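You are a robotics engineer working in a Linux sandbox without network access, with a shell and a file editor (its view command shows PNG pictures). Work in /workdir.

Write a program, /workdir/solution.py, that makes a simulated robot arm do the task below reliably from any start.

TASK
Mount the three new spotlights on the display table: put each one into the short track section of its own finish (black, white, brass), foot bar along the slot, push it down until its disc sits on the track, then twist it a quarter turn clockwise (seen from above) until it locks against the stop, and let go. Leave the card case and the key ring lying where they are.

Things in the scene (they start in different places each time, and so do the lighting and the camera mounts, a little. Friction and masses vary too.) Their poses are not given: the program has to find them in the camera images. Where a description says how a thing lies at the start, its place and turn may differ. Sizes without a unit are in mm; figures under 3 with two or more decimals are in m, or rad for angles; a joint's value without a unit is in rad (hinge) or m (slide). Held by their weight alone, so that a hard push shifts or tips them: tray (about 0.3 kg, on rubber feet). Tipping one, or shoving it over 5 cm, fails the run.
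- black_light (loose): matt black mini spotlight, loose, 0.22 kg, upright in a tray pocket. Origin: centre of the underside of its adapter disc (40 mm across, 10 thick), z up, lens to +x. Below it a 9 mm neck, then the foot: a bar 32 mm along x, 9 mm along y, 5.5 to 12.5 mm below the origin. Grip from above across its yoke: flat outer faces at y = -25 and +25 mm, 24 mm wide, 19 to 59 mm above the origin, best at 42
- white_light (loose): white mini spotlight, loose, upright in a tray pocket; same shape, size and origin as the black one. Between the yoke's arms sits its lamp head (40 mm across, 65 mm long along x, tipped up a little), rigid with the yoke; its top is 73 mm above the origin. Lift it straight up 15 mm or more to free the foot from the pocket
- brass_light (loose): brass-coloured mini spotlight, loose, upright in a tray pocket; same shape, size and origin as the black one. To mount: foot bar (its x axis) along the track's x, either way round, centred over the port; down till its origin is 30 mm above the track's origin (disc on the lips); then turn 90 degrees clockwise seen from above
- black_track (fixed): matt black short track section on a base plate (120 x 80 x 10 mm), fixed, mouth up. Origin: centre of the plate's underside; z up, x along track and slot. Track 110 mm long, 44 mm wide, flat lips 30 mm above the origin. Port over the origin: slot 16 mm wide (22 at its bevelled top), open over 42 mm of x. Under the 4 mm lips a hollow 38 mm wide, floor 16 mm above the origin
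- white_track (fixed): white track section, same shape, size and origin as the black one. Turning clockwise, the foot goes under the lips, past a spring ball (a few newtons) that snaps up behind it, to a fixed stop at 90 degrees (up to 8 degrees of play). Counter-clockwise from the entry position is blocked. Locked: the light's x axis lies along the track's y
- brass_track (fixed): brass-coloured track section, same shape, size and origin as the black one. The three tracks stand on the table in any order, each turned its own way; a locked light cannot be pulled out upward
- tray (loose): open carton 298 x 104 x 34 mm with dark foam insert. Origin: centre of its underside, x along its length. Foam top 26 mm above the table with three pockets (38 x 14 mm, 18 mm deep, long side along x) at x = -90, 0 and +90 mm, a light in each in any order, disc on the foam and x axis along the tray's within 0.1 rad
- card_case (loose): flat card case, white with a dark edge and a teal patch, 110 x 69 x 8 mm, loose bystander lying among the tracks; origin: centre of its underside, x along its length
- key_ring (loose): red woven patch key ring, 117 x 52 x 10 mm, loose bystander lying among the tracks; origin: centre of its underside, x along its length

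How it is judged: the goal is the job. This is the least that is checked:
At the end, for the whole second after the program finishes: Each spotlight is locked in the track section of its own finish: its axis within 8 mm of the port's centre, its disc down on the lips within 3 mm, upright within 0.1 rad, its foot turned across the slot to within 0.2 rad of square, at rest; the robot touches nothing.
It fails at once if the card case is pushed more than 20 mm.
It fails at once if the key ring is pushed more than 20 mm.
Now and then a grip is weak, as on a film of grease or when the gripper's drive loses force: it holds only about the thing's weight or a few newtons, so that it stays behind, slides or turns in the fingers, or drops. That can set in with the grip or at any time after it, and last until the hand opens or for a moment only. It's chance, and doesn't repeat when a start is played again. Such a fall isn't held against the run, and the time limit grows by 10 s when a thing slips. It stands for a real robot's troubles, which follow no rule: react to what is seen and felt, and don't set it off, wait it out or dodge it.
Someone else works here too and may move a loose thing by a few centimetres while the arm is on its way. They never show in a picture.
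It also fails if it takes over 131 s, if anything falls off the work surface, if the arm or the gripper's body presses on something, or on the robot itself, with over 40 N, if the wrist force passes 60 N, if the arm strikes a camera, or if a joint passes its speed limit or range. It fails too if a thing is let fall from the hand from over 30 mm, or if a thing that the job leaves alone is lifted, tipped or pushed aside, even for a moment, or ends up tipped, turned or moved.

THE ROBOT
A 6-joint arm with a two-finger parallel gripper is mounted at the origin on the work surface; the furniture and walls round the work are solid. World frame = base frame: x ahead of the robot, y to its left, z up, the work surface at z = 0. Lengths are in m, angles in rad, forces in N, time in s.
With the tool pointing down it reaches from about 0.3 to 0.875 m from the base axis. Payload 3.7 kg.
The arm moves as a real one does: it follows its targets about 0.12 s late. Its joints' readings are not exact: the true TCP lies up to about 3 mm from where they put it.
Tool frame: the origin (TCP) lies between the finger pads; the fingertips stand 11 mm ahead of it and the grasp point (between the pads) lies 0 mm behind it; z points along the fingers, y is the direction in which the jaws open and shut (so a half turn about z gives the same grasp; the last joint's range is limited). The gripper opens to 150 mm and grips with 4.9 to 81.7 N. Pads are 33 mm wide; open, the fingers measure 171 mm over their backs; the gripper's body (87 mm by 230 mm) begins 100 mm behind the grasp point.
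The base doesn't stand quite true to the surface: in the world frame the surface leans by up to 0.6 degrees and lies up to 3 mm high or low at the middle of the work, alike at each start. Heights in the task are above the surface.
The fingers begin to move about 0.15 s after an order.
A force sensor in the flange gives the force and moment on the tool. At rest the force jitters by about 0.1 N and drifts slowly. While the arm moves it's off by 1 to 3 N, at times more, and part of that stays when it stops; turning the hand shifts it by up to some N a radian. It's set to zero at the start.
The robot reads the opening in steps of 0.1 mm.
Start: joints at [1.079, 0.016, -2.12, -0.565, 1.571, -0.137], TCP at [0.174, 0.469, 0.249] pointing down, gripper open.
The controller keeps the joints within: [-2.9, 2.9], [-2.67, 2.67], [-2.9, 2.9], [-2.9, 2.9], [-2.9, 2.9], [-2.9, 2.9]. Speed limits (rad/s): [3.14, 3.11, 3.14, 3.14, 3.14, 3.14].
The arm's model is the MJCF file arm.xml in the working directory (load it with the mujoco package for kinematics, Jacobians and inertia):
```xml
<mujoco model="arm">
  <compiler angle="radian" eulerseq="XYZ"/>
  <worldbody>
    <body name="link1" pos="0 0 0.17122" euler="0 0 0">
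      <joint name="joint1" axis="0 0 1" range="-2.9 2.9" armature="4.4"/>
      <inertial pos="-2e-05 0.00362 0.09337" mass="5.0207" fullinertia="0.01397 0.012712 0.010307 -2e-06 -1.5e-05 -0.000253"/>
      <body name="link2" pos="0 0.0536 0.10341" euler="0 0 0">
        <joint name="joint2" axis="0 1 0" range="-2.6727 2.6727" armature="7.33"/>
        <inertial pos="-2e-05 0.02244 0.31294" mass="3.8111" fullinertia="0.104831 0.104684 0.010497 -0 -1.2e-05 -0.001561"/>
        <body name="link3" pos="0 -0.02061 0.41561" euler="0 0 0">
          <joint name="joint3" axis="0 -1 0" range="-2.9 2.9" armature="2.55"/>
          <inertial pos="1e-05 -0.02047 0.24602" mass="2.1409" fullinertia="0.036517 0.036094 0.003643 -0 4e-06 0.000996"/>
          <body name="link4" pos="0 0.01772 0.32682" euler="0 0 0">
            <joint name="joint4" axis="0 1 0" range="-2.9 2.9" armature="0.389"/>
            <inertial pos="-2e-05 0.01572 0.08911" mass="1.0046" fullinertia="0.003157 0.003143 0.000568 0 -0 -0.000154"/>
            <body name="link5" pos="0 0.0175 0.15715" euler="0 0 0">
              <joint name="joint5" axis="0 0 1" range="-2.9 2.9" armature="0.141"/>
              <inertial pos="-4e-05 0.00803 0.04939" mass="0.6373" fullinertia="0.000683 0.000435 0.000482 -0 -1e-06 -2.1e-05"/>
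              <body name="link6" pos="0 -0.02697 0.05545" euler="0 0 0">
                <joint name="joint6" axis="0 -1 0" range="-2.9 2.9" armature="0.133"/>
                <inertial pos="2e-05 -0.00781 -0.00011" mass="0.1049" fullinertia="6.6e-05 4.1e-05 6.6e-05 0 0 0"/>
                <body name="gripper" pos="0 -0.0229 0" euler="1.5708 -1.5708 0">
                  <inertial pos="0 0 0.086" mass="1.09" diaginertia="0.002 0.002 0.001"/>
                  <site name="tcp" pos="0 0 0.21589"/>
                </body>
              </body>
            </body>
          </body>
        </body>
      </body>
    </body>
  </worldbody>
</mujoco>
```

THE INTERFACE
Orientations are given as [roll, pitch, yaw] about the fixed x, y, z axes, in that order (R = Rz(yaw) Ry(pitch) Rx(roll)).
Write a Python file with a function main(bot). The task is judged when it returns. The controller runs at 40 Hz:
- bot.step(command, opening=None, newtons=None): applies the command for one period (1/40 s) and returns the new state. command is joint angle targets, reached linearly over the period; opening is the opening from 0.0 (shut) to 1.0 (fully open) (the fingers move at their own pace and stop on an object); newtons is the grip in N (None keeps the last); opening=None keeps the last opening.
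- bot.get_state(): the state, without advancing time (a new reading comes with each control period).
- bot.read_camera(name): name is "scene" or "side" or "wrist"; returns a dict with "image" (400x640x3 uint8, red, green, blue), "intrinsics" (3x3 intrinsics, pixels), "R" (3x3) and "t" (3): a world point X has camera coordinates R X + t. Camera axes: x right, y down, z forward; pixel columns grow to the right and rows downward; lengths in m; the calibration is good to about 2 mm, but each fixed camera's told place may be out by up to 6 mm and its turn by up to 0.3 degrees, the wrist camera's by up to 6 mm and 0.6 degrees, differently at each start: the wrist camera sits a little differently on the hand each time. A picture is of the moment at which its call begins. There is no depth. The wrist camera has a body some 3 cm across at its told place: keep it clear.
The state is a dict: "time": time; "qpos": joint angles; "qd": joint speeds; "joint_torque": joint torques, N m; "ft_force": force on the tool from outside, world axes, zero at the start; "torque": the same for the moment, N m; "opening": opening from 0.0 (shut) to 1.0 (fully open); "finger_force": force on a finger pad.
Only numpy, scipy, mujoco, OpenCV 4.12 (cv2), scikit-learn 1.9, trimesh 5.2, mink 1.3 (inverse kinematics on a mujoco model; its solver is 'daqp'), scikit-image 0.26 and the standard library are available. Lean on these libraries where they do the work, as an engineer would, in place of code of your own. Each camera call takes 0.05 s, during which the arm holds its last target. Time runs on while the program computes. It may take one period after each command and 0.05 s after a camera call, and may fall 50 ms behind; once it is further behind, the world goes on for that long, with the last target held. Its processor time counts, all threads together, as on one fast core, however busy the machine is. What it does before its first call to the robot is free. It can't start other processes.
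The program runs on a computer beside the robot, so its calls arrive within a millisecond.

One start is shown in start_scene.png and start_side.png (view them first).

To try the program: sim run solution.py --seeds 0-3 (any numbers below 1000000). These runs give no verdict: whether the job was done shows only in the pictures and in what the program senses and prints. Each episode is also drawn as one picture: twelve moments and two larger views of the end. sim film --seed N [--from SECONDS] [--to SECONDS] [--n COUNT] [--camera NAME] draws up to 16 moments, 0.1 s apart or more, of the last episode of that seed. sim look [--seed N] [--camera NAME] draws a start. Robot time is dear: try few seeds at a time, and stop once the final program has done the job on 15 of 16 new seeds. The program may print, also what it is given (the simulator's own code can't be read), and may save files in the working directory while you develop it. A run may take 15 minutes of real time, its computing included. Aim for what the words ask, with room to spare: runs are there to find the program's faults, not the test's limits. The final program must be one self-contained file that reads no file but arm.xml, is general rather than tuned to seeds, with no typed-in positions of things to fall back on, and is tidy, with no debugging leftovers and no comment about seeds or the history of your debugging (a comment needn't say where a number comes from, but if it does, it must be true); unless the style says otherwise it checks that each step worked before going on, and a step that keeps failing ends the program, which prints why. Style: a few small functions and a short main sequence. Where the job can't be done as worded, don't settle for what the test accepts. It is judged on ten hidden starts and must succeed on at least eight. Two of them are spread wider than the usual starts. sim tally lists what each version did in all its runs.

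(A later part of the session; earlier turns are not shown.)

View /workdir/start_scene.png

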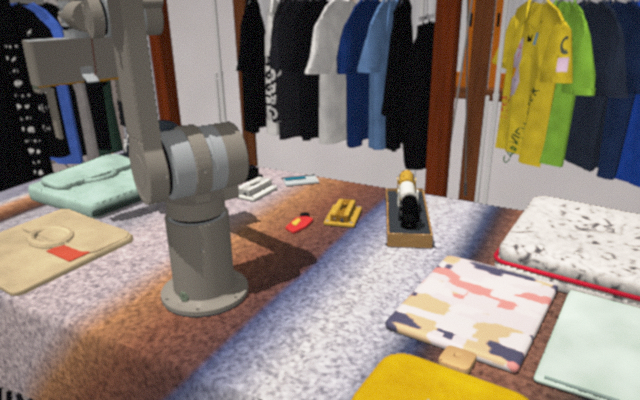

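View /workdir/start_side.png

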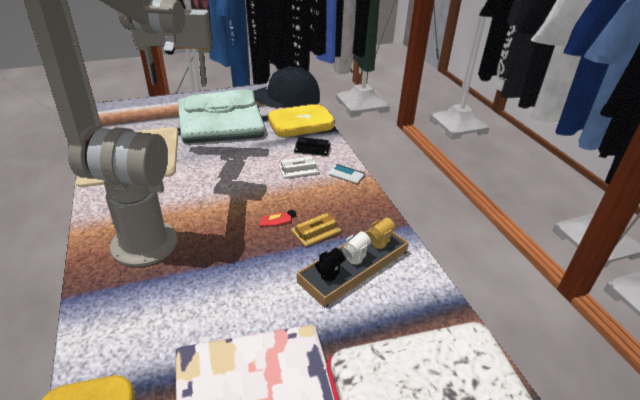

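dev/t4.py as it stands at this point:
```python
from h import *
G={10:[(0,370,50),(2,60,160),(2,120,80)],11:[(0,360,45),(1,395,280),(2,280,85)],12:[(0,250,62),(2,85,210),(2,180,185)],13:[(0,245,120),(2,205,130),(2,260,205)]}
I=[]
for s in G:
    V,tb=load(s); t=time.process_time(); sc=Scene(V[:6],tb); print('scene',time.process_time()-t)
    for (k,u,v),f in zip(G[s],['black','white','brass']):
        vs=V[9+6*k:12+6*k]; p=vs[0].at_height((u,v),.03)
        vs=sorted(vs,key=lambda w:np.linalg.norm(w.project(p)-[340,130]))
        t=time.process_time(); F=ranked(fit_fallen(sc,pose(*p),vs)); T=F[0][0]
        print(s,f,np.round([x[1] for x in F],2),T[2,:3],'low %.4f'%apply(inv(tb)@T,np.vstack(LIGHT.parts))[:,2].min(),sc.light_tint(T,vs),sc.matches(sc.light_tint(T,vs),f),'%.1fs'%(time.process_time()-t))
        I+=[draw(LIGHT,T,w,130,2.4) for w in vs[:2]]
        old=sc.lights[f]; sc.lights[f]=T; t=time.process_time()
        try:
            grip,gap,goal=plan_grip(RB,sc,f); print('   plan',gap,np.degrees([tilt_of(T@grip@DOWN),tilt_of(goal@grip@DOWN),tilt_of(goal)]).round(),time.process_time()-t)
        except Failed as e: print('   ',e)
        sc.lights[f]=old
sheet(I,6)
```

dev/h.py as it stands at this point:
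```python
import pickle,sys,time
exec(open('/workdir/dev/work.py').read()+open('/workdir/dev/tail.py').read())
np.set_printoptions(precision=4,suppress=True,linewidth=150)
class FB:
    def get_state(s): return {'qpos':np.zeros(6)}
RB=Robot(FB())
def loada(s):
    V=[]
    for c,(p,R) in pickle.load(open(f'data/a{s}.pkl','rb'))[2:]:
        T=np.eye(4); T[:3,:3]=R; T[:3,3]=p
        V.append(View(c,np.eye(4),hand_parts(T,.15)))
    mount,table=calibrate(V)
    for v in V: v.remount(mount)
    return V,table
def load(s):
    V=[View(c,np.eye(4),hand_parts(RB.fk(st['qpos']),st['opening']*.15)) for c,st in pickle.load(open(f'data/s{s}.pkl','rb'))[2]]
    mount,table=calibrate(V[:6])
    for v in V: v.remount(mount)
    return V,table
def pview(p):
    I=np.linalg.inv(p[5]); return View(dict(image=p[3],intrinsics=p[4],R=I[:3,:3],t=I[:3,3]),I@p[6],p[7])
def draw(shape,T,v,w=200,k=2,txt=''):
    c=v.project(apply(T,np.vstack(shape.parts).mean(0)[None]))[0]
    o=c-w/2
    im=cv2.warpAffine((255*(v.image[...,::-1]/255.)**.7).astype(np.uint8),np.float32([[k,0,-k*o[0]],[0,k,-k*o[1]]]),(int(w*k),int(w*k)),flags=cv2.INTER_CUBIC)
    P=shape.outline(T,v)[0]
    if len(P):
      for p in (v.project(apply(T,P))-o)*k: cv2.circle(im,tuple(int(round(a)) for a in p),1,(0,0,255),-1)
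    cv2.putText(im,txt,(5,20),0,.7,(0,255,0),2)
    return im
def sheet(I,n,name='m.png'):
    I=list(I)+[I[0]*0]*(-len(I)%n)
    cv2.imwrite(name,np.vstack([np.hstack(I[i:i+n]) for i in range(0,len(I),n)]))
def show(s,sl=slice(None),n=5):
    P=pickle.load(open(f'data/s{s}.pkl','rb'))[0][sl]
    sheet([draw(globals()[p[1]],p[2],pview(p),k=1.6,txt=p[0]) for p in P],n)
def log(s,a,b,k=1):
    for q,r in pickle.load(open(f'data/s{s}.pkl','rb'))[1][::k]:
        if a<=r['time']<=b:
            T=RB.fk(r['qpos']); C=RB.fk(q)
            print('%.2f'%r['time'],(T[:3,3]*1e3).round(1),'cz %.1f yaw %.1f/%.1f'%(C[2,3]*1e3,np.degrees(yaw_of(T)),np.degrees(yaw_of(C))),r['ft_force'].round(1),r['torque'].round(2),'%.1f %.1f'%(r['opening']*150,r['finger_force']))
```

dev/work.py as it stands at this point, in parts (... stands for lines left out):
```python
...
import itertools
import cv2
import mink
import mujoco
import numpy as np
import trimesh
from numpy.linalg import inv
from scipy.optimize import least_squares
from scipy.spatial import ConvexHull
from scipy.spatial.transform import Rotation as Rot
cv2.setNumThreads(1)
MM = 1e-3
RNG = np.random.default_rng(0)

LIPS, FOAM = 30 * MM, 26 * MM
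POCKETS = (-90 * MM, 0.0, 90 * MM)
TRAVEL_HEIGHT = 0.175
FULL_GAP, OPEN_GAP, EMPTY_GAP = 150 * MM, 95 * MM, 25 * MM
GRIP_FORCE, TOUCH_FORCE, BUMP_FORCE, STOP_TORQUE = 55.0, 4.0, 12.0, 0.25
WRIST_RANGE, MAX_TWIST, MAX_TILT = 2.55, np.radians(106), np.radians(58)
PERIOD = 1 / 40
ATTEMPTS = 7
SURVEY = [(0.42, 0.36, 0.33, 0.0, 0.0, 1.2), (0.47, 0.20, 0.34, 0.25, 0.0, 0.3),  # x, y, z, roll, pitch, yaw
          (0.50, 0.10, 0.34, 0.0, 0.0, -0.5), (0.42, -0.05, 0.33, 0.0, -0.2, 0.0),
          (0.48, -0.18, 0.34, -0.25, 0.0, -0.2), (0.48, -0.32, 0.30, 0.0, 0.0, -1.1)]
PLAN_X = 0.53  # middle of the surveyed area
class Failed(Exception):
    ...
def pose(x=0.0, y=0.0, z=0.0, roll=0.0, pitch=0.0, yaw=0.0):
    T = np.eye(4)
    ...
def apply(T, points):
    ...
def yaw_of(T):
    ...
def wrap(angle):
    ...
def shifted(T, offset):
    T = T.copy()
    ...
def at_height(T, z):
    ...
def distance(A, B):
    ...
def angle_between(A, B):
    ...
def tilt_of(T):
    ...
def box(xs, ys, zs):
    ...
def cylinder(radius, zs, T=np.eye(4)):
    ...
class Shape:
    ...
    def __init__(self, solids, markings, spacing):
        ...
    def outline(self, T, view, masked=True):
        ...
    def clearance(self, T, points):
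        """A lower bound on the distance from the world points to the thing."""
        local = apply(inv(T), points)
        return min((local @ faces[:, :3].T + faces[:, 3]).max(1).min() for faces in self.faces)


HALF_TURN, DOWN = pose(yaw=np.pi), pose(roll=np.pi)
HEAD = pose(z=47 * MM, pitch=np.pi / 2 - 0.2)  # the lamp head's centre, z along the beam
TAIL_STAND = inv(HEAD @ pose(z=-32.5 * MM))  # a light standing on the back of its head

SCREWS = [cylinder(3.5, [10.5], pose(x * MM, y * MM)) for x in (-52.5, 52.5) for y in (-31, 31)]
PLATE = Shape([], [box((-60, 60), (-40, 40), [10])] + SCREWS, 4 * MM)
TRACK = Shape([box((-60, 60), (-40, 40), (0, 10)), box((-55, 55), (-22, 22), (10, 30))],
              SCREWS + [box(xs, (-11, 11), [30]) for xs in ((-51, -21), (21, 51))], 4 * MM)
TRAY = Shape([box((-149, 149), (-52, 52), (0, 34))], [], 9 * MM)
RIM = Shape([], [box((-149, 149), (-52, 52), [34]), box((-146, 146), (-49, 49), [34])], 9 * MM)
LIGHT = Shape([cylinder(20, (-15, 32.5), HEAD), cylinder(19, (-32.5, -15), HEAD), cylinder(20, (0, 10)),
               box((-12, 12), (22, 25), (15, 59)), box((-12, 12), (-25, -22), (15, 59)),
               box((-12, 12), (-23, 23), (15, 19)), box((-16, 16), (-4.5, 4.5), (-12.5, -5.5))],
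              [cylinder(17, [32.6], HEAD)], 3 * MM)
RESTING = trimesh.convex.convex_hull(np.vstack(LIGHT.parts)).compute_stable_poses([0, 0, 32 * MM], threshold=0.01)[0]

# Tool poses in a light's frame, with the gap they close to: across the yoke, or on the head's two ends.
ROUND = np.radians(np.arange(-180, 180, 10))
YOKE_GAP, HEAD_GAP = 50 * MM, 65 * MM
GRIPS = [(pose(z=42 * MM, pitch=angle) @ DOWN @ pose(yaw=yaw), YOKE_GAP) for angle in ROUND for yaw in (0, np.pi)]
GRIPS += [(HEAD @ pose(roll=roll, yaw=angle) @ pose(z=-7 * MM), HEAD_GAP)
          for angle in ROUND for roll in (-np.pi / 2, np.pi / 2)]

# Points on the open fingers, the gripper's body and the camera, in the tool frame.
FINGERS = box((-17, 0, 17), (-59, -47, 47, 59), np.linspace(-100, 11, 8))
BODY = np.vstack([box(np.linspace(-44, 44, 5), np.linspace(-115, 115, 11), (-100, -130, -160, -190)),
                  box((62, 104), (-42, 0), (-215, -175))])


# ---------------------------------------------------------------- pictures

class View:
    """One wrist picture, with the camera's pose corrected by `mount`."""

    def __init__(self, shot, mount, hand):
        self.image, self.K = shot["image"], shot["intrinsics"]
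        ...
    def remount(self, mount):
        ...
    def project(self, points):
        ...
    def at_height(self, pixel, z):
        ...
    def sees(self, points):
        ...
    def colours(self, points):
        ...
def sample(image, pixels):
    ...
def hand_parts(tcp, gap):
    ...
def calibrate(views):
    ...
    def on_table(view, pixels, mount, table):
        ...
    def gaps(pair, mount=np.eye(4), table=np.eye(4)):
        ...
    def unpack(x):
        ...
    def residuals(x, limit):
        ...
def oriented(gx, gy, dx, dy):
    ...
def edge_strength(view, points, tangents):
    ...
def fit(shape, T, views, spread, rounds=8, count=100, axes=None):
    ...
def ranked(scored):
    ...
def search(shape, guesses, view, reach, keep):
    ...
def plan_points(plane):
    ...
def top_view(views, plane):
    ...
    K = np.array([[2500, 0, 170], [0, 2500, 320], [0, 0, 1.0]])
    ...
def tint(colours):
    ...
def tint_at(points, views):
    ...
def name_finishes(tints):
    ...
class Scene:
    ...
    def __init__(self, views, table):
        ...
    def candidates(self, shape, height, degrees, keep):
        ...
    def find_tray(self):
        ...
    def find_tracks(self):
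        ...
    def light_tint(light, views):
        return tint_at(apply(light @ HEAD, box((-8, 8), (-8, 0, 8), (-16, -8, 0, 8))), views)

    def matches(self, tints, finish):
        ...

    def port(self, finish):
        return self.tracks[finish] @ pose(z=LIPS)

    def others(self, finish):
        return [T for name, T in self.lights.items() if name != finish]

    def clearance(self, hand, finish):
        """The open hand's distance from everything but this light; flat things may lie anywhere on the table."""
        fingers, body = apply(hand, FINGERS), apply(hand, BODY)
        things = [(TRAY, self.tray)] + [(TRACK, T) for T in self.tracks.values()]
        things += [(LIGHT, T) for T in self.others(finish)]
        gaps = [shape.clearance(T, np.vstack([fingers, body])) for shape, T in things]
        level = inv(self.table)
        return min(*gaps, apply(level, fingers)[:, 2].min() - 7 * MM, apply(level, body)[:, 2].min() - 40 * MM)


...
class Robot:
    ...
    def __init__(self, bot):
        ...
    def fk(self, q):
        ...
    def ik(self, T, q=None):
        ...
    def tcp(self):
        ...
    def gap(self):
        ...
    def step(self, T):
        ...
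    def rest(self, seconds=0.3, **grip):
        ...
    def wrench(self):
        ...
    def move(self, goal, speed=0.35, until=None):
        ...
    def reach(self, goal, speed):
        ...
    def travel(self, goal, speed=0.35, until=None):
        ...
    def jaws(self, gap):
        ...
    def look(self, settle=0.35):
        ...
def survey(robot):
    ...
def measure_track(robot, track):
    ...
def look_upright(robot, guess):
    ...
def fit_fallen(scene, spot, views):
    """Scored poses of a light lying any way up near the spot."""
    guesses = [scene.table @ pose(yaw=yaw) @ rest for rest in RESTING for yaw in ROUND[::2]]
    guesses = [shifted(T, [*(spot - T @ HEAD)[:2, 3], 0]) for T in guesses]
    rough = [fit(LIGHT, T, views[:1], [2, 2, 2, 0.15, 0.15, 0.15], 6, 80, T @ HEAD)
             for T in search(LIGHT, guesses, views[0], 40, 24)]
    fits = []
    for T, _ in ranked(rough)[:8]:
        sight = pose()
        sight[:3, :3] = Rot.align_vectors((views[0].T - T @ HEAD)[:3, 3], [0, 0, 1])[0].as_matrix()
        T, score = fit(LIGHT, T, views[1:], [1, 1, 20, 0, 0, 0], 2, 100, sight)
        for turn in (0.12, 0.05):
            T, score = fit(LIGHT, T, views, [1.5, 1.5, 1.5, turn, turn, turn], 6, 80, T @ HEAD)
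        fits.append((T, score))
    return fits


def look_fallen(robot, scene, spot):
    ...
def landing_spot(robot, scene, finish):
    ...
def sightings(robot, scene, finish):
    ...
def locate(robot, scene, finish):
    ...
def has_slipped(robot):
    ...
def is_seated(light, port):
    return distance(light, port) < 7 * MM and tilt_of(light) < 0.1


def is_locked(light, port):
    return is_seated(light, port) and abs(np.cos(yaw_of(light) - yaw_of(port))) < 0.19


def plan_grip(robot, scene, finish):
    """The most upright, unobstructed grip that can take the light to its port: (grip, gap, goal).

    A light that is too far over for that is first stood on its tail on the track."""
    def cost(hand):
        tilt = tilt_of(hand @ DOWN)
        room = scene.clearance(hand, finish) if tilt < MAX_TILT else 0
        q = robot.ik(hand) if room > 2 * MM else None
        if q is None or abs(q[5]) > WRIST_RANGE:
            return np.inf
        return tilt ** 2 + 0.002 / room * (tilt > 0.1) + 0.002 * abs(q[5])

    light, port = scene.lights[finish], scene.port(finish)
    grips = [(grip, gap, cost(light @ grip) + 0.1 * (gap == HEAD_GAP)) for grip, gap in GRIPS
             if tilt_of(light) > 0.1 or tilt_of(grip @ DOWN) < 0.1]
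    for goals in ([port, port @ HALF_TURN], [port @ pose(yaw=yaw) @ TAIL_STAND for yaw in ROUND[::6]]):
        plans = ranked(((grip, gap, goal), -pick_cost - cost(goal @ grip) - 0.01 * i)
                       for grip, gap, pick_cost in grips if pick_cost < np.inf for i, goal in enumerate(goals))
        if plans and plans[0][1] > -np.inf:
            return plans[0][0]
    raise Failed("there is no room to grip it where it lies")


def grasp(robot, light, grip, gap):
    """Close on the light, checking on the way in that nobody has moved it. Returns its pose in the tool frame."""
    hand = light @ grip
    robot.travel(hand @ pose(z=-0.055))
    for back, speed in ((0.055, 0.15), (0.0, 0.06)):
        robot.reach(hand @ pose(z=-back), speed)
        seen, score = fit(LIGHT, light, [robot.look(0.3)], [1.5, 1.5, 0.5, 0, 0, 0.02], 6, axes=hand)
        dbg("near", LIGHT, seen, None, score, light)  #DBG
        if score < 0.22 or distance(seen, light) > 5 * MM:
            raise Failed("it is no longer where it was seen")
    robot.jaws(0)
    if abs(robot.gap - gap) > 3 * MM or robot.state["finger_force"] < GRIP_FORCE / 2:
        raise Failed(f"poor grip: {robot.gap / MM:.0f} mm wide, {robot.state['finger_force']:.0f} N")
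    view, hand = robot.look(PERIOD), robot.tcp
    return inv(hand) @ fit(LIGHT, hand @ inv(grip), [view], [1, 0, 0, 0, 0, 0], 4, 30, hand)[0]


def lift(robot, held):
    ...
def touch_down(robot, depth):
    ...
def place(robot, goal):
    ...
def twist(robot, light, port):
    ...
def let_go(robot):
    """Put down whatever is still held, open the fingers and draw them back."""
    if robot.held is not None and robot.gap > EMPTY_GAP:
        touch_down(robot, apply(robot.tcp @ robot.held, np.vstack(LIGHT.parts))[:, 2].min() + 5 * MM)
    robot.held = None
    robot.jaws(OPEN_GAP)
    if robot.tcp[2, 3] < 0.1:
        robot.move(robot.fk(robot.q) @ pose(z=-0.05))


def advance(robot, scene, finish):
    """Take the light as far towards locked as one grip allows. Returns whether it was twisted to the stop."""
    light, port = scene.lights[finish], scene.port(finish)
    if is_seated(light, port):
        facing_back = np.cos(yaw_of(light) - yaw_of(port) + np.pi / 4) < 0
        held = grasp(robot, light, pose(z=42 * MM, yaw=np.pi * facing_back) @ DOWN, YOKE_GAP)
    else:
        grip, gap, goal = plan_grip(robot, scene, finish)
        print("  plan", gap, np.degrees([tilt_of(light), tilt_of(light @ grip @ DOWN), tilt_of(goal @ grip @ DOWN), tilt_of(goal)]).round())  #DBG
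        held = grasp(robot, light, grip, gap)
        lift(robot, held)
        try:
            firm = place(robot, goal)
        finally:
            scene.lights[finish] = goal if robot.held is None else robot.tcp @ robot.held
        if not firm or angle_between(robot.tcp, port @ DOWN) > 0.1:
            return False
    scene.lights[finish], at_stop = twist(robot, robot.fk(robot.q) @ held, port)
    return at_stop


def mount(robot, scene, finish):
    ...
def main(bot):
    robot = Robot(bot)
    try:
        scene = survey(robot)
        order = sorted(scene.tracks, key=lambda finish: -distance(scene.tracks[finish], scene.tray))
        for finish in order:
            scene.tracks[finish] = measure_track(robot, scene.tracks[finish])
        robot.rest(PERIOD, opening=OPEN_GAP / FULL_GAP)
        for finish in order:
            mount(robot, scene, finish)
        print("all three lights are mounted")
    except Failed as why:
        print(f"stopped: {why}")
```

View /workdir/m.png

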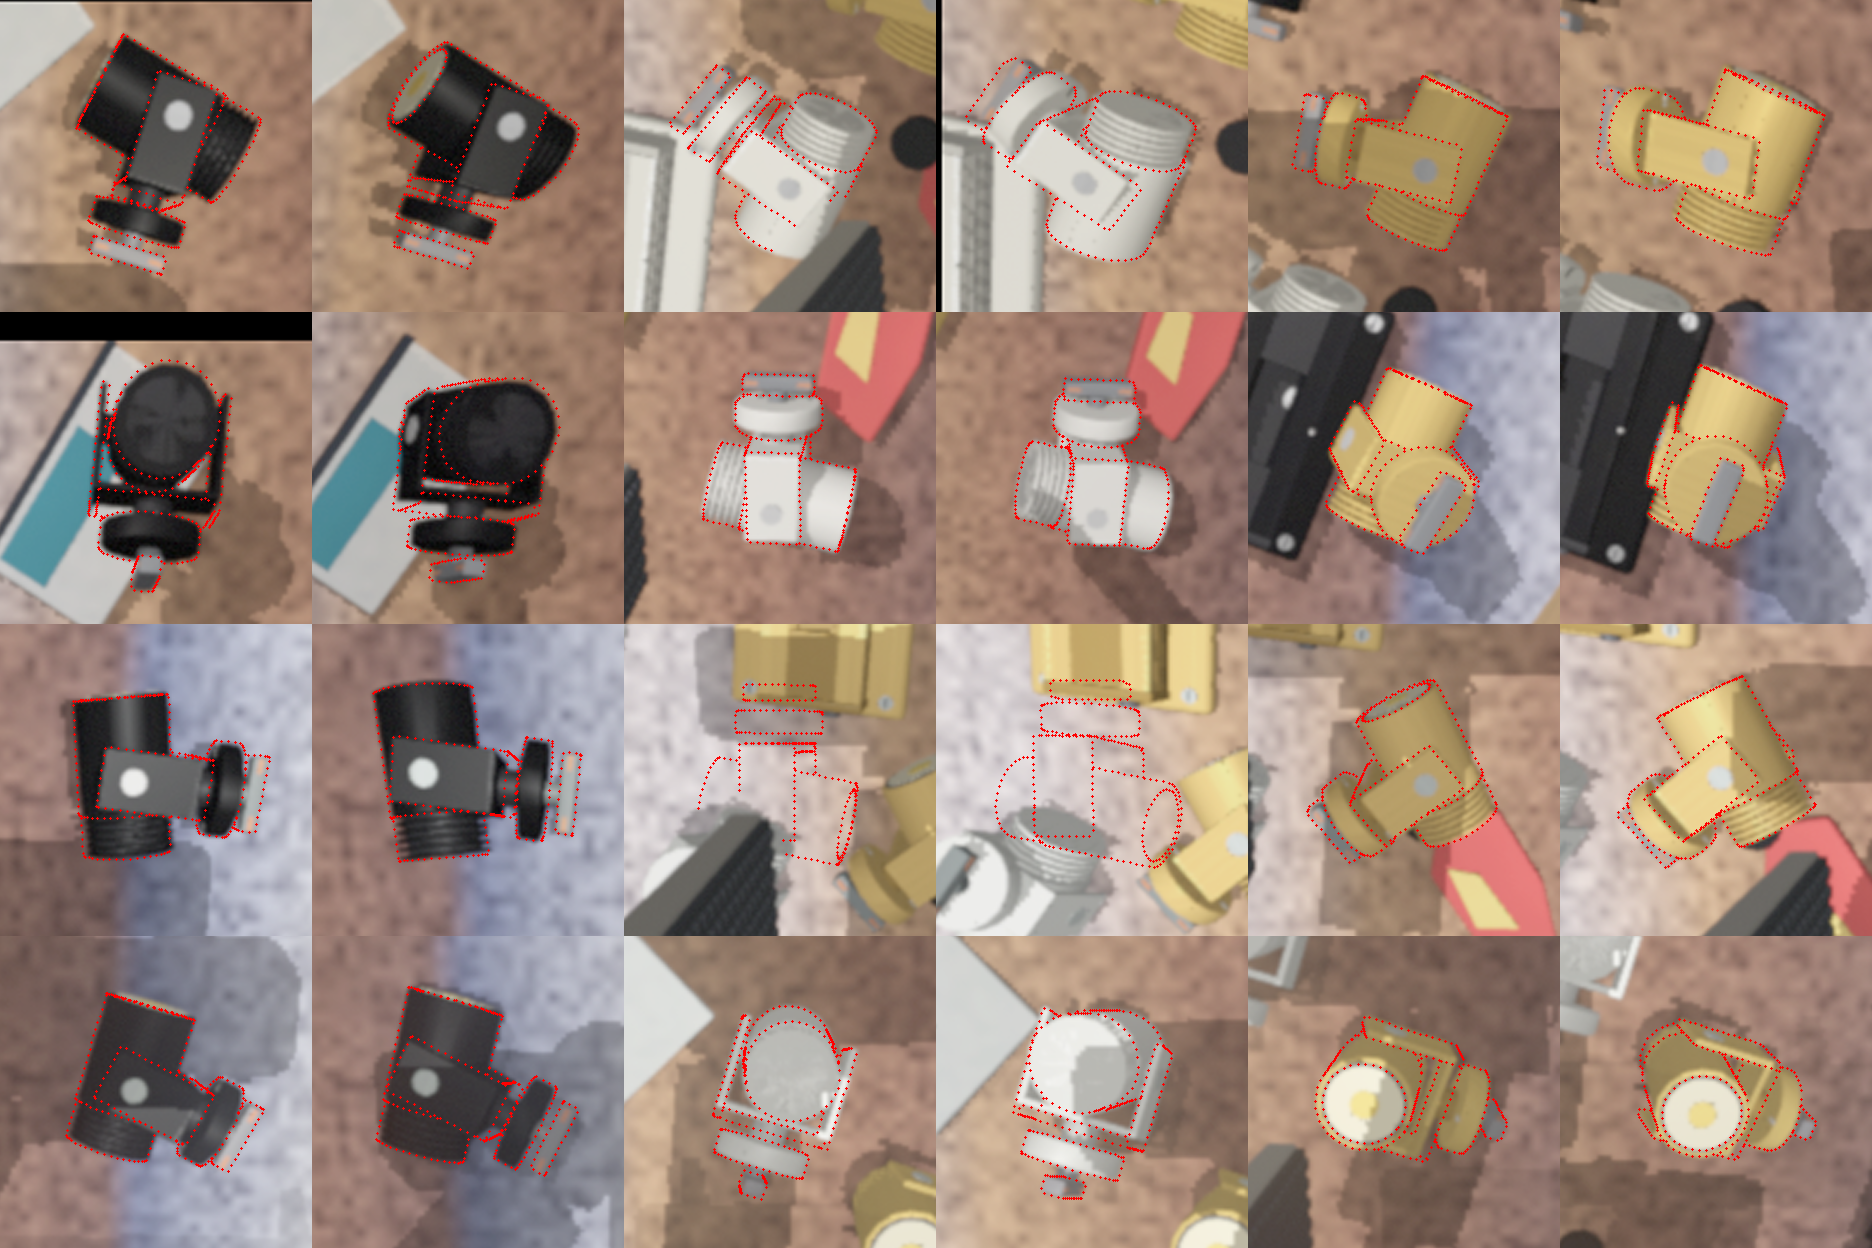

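```bash
cd /workdir; cat > dev/ed.py <<'E'
s=open('/workdir/dev/work.py').read()
def rep(a,b):
    global s
    assert a in s,a
    s=s.replace(a,b)
def between(a,b,new):
    global s
    i=s.index(a); j=s.index(b,i) if b else len(s)
    s=s[:i]+new+s[j:]
def save(): open('/workdir/dev/work.py','w').write(s)
E
python - <<'E'
exec(open('dev/ed.py').read())
rep("[cylinder(17, [32.6], HEAD)], 3 * MM)","[cylinder(17, [32.6], HEAD)] + [cylinder(4.3, [y], HEAD @ pose(roll=np.pi / 2)) for y in (-25, 25)], 3 * MM)")
rep("apply(light @ HEAD, box((-8, 8), (-8, 0, 8), (-16, -8, 0, 8)))","apply(light, box((-8, 4), (-11, 0, 11), (6, 17, 45)))")
between("# Tool poses in a light's frame","BODY = ",'''# Grips across the yoke or on the head's two ends: tool pose in the light's frame, width, cost against the best grip.
ROUND = np.radians(np.arange(-180, 180, 10))
YOKE_WIDTH, HEAD_WIDTH = 50 * MM, 65 * MM
GRIPS = [(pose(z=42 * MM, pitch=angle) @ DOWN @ pose(z=-back * MM, yaw=yaw), YOKE_WIDTH, 0.04 * back)
         for angle in ROUND for yaw in (0, np.pi) for back in (0, 6, 12)]
GRIPS += [(HEAD @ pose(roll=roll, yaw=angle) @ pose(z=-back * MM), HEAD_WIDTH, 0.04 * back)
          for angle in ROUND for roll in (-np.pi / 2, np.pi / 2) for back in (7, 12)]

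# Points on the gripper's body and the camera, in the tool frame.
''')
rep("FULL_GAP, OPEN_GAP, EMPTY_GAP = 150 * MM, 95 * MM, 25 * MM","FULL_GAP, LOOK_GAP, EMPTY_GAP, SPARE_GAP = 150 * MM, 130 * MM, 25 * MM, 28 * MM")
rep('''    def clearance(self, hand, finish):''','''    def clearance(self, hand, width, finish):''')
rep('''        fingers, body = apply(hand, FINGERS), apply(hand, BODY)
''','''        sides = np.outer((-1, 1), [width / 2 / MM, (width + SPARE_GAP) / 2 / MM + 11]).ravel()
        fingers, body = apply(hand, box((-17, 0, 17), sides, np.linspace(-100, 11, 8))), apply(hand, BODY)
''')
rep("min() - 7 * MM","min() - 6 * MM")
rep('''        fits.append((T, score))
''','''        fits.append((shifted(T, [0, 0, max(0, -lowest_point(inv(scene.table) @ T))]), score))
''')
rep('''# ---------------------------------------------------------------- pictures''','''def lowest_point(light):
    return apply(light, np.vstack(LIGHT.parts))[:, 2].min()


# ---------------------------------------------------------------- pictures''')
between("def plan_grip(","def grasp(",'''def plan_grip(robot, scene, finish):
    """The most upright, unobstructed grip that can take the light to its port: (grip, width, goal).

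    A light that lies too awkwardly for that is first put on top of its track, on its tail or else as it lies."""
    def cost(hand, width):
        tilt = tilt_of(hand @ DOWN)
        room = scene.clearance(hand, width, finish) if tilt < MAX_TILT else 0
        q = robot.ik(hand) if room > 2 * MM else None
        if q is None or abs(q[5]) > WRIST_RANGE:
            return np.inf
        return tilt ** 2 + 0.002 / room * (tilt > 0.1) + 0.002 * abs(q[5])

    def on_track(T):
        T = shifted(T, [*-(T @ HEAD)[:2, 3], -lowest_point(T)])
        return [port @ pose(yaw=yaw) @ T for yaw in ROUND[::6]]

    light, port = scene.lights[finish], scene.port(finish)
    picks = [(grip, width, extra + cost(light @ grip, width)) for grip, width, extra in GRIPS
             if tilt_of(light) > 0.1 or tilt_of(grip @ DOWN) < 0.25]
    picks = sorted((pick for pick in picks if pick[2] < np.inf), key=lambda pick: pick[2])
    for goals, grips in (([port, port @ HALF_TURN], picks), (on_track(TAIL_STAND), picks), (on_track(light), picks[:6])):
        plans = ranked(((grip, width, goal), -pick_cost - cost(goal @ grip, width) - 0.01 * i)
                       for grip, width, pick_cost in grips for i, goal in enumerate(goals))
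        if plans and plans[0][1] > -np.inf:
            return plans[0][0]
    raise Failed("there is no room to grip it where it lies")


''')
rep("TAIL_STAND = inv(HEAD @ pose(z=-32.5 * MM))","TAIL_STAND = inv(HEAD)")
rep("def grasp(robot, light, grip, gap):","def grasp(robot, light, grip, width):")
rep("    robot.travel(hand @ pose(z=-0.055))\n","    robot.rest(PERIOD, opening=(width + SPARE_GAP) / FULL_GAP)\n    robot.travel(hand @ pose(z=-0.055))\n")
rep("abs(robot.gap - gap) > 3","abs(robot.gap - width) > 3")
rep("YOKE_GAP","YOKE_WIDTH"); rep("grip, gap, goal =","grip, width, goal ="); rep('"  plan", gap','"  plan", width'); rep("light, grip, gap)","light, grip, width)")
between("        touch_down(robot, apply(","def advance",'''        touch_down(robot, lowest_point(robot.tcp @ robot.held) + 5 * MM)
    robot.held = None
    if robot.gap < HEAD_WIDTH + 5 * MM:
        robot.jaws(max(robot.gap, YOKE_WIDTH) + SPARE_GAP)
    if robot.tcp[2, 3] < 0.1:
        robot.move(robot.fk(robot.q) @ pose(z=-0.05))
    robot.rest(PERIOD, opening=LOOK_GAP / FULL_GAP)


''')
rep("        robot.rest(PERIOD, opening=OPEN_GAP / FULL_GAP)\n","")
save()
E
OMP_NUM_THREADS=1 python dev/t4.py | grep -v "^tra\|^tints\|^scene"
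dev/py "
import io,contextlib
IN=Shape(TRACK.parts[:2],[],2*MM); IN.parts=SCREWS
IN2=Shape([],TRACK.parts[-2:],2*MM)
for s in (3,10,11,12,13):
    V,tb=load(s); V=V[:6]
    with contextlib.redirect_stdout(io.StringIO()): sc=Scene(V,tb)
    P=[T for T in sc.candidates(PLATE,.01,5,30) if TRAY.clearance(sc.tray,[T[:3,3]])>.01]; out=[]
    for T,a,i in ranked((*fit(TRACK,T,V,[3,3,0,0,0,.04],5,60),i) for i,T in enumerate(P)):
        if all(distance(T,o)>.075 for o in out):
            out.append(T)
            e=lambda S:np.concatenate([edge_strength(v,apply(T,p),t@T[:3,:3].T) for v in V for p,t in [S.outline(T,v)] if len(p)]).mean()
            print(s,i,T[:2,3],'%.2f %.2f %.2f'%(a,e(IN),e(IN2)))
"
```

```text
10 black [0.52 0.52 0.39 0.39 0.38 0.35 0.34 0.34] [ 0.0236  0.9997 -0.0053] low 0.0031 [3.8065 0.0889] True 1.6s
   plan 0.065 [41. 51.  0.] 0.0666102000000004
10 white [0.39 0.29 0.26 0.26 0.24 0.24 0.23 0.22] [-0.0262 -0.9994  0.0203] low 0.0023 [5.1507 0.1638] True 1.4s
   plan 0.065 [39. 51.  0.] 0.07324296999999991
10 brass [0.35 0.28 0.27 0.26 0.24 0.23 0.21 0.2 ] [-0.0171  0.9996  0.0209] low 0.0024 [4.7583 1.5412] True 1.5s
   plan 0.065 [39. 51.  0.] 0.07160506000000044
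11 black [0.56 0.49 0.48 0.46 0.46 0.45 0.45 0.44] [-0.9828 -0.0022 -0.1844] low 0.0105 [ 3.3954 -0.0331] True 1.7s
   plan 0.05 [  1.   1. 101.] 0.12457818000000032
11 white [0.45 0.35 0.33 0.32 0.31 0.3  0.3  0.29] [0.0745 0.9972 0.0071] low -0.0000 [5.2573 0.094 ] True 1.7s
   plan 0.065 [10. 10. 90.] 0.10359929999999906
11 brass [0.49 0.35 0.35 0.34 0.31 0.29 0.29 0.28] [ 0.2501 -0.2277 -0.9411] low 0.0020 [4.8948 1.1163] True 1.6s
   plan 0.065 [  5.   4. 160.] 0.13089882999999958
12 black [0.55 0.51 0.42 0.4  0.33 0.33 0.32 0.28] [ 0.0409 -0.9991  0.0062] low 0.0009 [ 3.8321 -0.086 ] True 1.6s
   plan 0.065 [40. 51.  0.] 0.07224546999999859
12 white [0.2  0.19 0.19 0.19 0.18 0.17 0.17 0.16] [-0.9751 -0.0672  0.2116] low -0.0000 [5.2402 0.2622] True 1.5s
   plan 0.05 [ 4.  4. 78.] 0.12431416000000084
12 brass [0.36 0.24 0.23 0.2  0.2  0.19 0.19 0.16] [0.0206 0.999  0.0402] low 0.0004 [4.8873 1.3525] True 1.6s
   plan 0.065 [38. 51.  0.] 0.06997778999999937
13 black [0.49 0.37 0.36 0.34 0.34 0.28 0.27 0.25] [-0.0144 -0.9999 -0.0007] low 0.0009 [ 3.7839 -0.0223] True 1.6s
   plan 0.065 [40. 51.  0.] 0.0665137499999986
13 white [0.41 0.35 0.31 0.29 0.27 0.26 0.24 0.22] [-0.9765  0.0147 -0.215 ] low 0.0038 [5.1835 0.0902] True 1.6s
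   plan 0.05 [52. 50.  0.] 0.09631919999999994
13 brass [0.38 0.38 0.29 0.28 0.28 0.26 0.26 0.17] [0.97   0.0105 0.2428] low 0.0022 [4.8325 1.4221] True 1.7s
   plan 0.05 [36. 40.  0.] 0.1348827400000019
3 0 [0.5401 0.3624] 0.50 0.69 0.33
3 2 [0.4951 0.2262] 0.43 0.36 0.28
3 1 [ 0.5456 -0.1614] 0.40 0.34 0.23
3 10 [0.6214 0.136 ] 0.23 0.12 0.05
3 12 [0.2515 0.4387] 0.19 0.11 0.10
3 11 [ 0.3852 -0.4244] 0.16 0.11 0.05
3 17 [ 0.6859 -0.3495] 0.15 0.04 0.07
10 0 [ 0.5923 -0.1203] 0.59 0.73 0.41
10 2 [0.5808 0.2615] 0.45 0.38 0.35
10 1 [0.3948 0.1623] 0.37 0.38 0.26
10 10 [ 0.4037 -0.4597] 0.26 0.10 0.16
10 6 [0.616  0.1368] 0.25 0.11 0.07
10 13 [ 0.6829 -0.0763] 0.16 0.26 0.10
10 15 [ 0.6839 -0.3421] 0.15 0.10 0.09
11 0 [ 0.5694 -0.0647] 0.55 0.79 0.46
11 1 [0.4558 0.0611] 0.40 0.42 0.37
11 2 [0.5204 0.3033] 0.35 0.28 0.31
11 11 [ 0.4034 -0.4731] 0.27 0.09 0.19
11 3 [0.6205 0.1035] 0.25 0.12 0.05
11 17 [ 0.4693 -0.0168] 0.20 0.35 0.16
11 12 [0.5626 0.0415] 0.18 0.11 0.13
11 16 [ 0.5207 -0.3668] 0.17 0.11 0.14
11 13 [ 0.2632 -0.5679] 0.16 0.18 0.08
12 0 [ 0.5543 -0.0063] 0.56 0.72 0.34
12 1 [0.5324 0.125 ] 0.43 0.39 0.33
12 2 [0.6084 0.3343] 0.33 0.26 0.19
12 5 [ 0.4023 -0.4756] 0.29 0.16 0.22
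12 10 [ 0.2972 -0.3305] 0.19 0.19 0.11
12 12 [ 0.5687 -0.086 ] 0.18 0.08 0.09
13 0 [0.4664 0.2643] 0.52 0.62 0.30
13 1 [ 0.5923 -0.1729] 0.44 0.37 0.32
13 2 [0.6355 0.2857] 0.33 0.26 0.25
13 7 [0.6084 0.1146] 0.24 0.11 0.06
13 5 [ 0.4041 -0.4592] 0.23 0.08 0.19
13 10 [ 0.5682 -0.25  ] 0.17 0.11 0.10
13 13 [ 0.682 -0.356] 0.16 0.10 0.07
13 11 [0.2661 0.0131] 0.13 0.10 0.09
13 15 [0.3592 0.0662] 0.13 0.10 0.10
```

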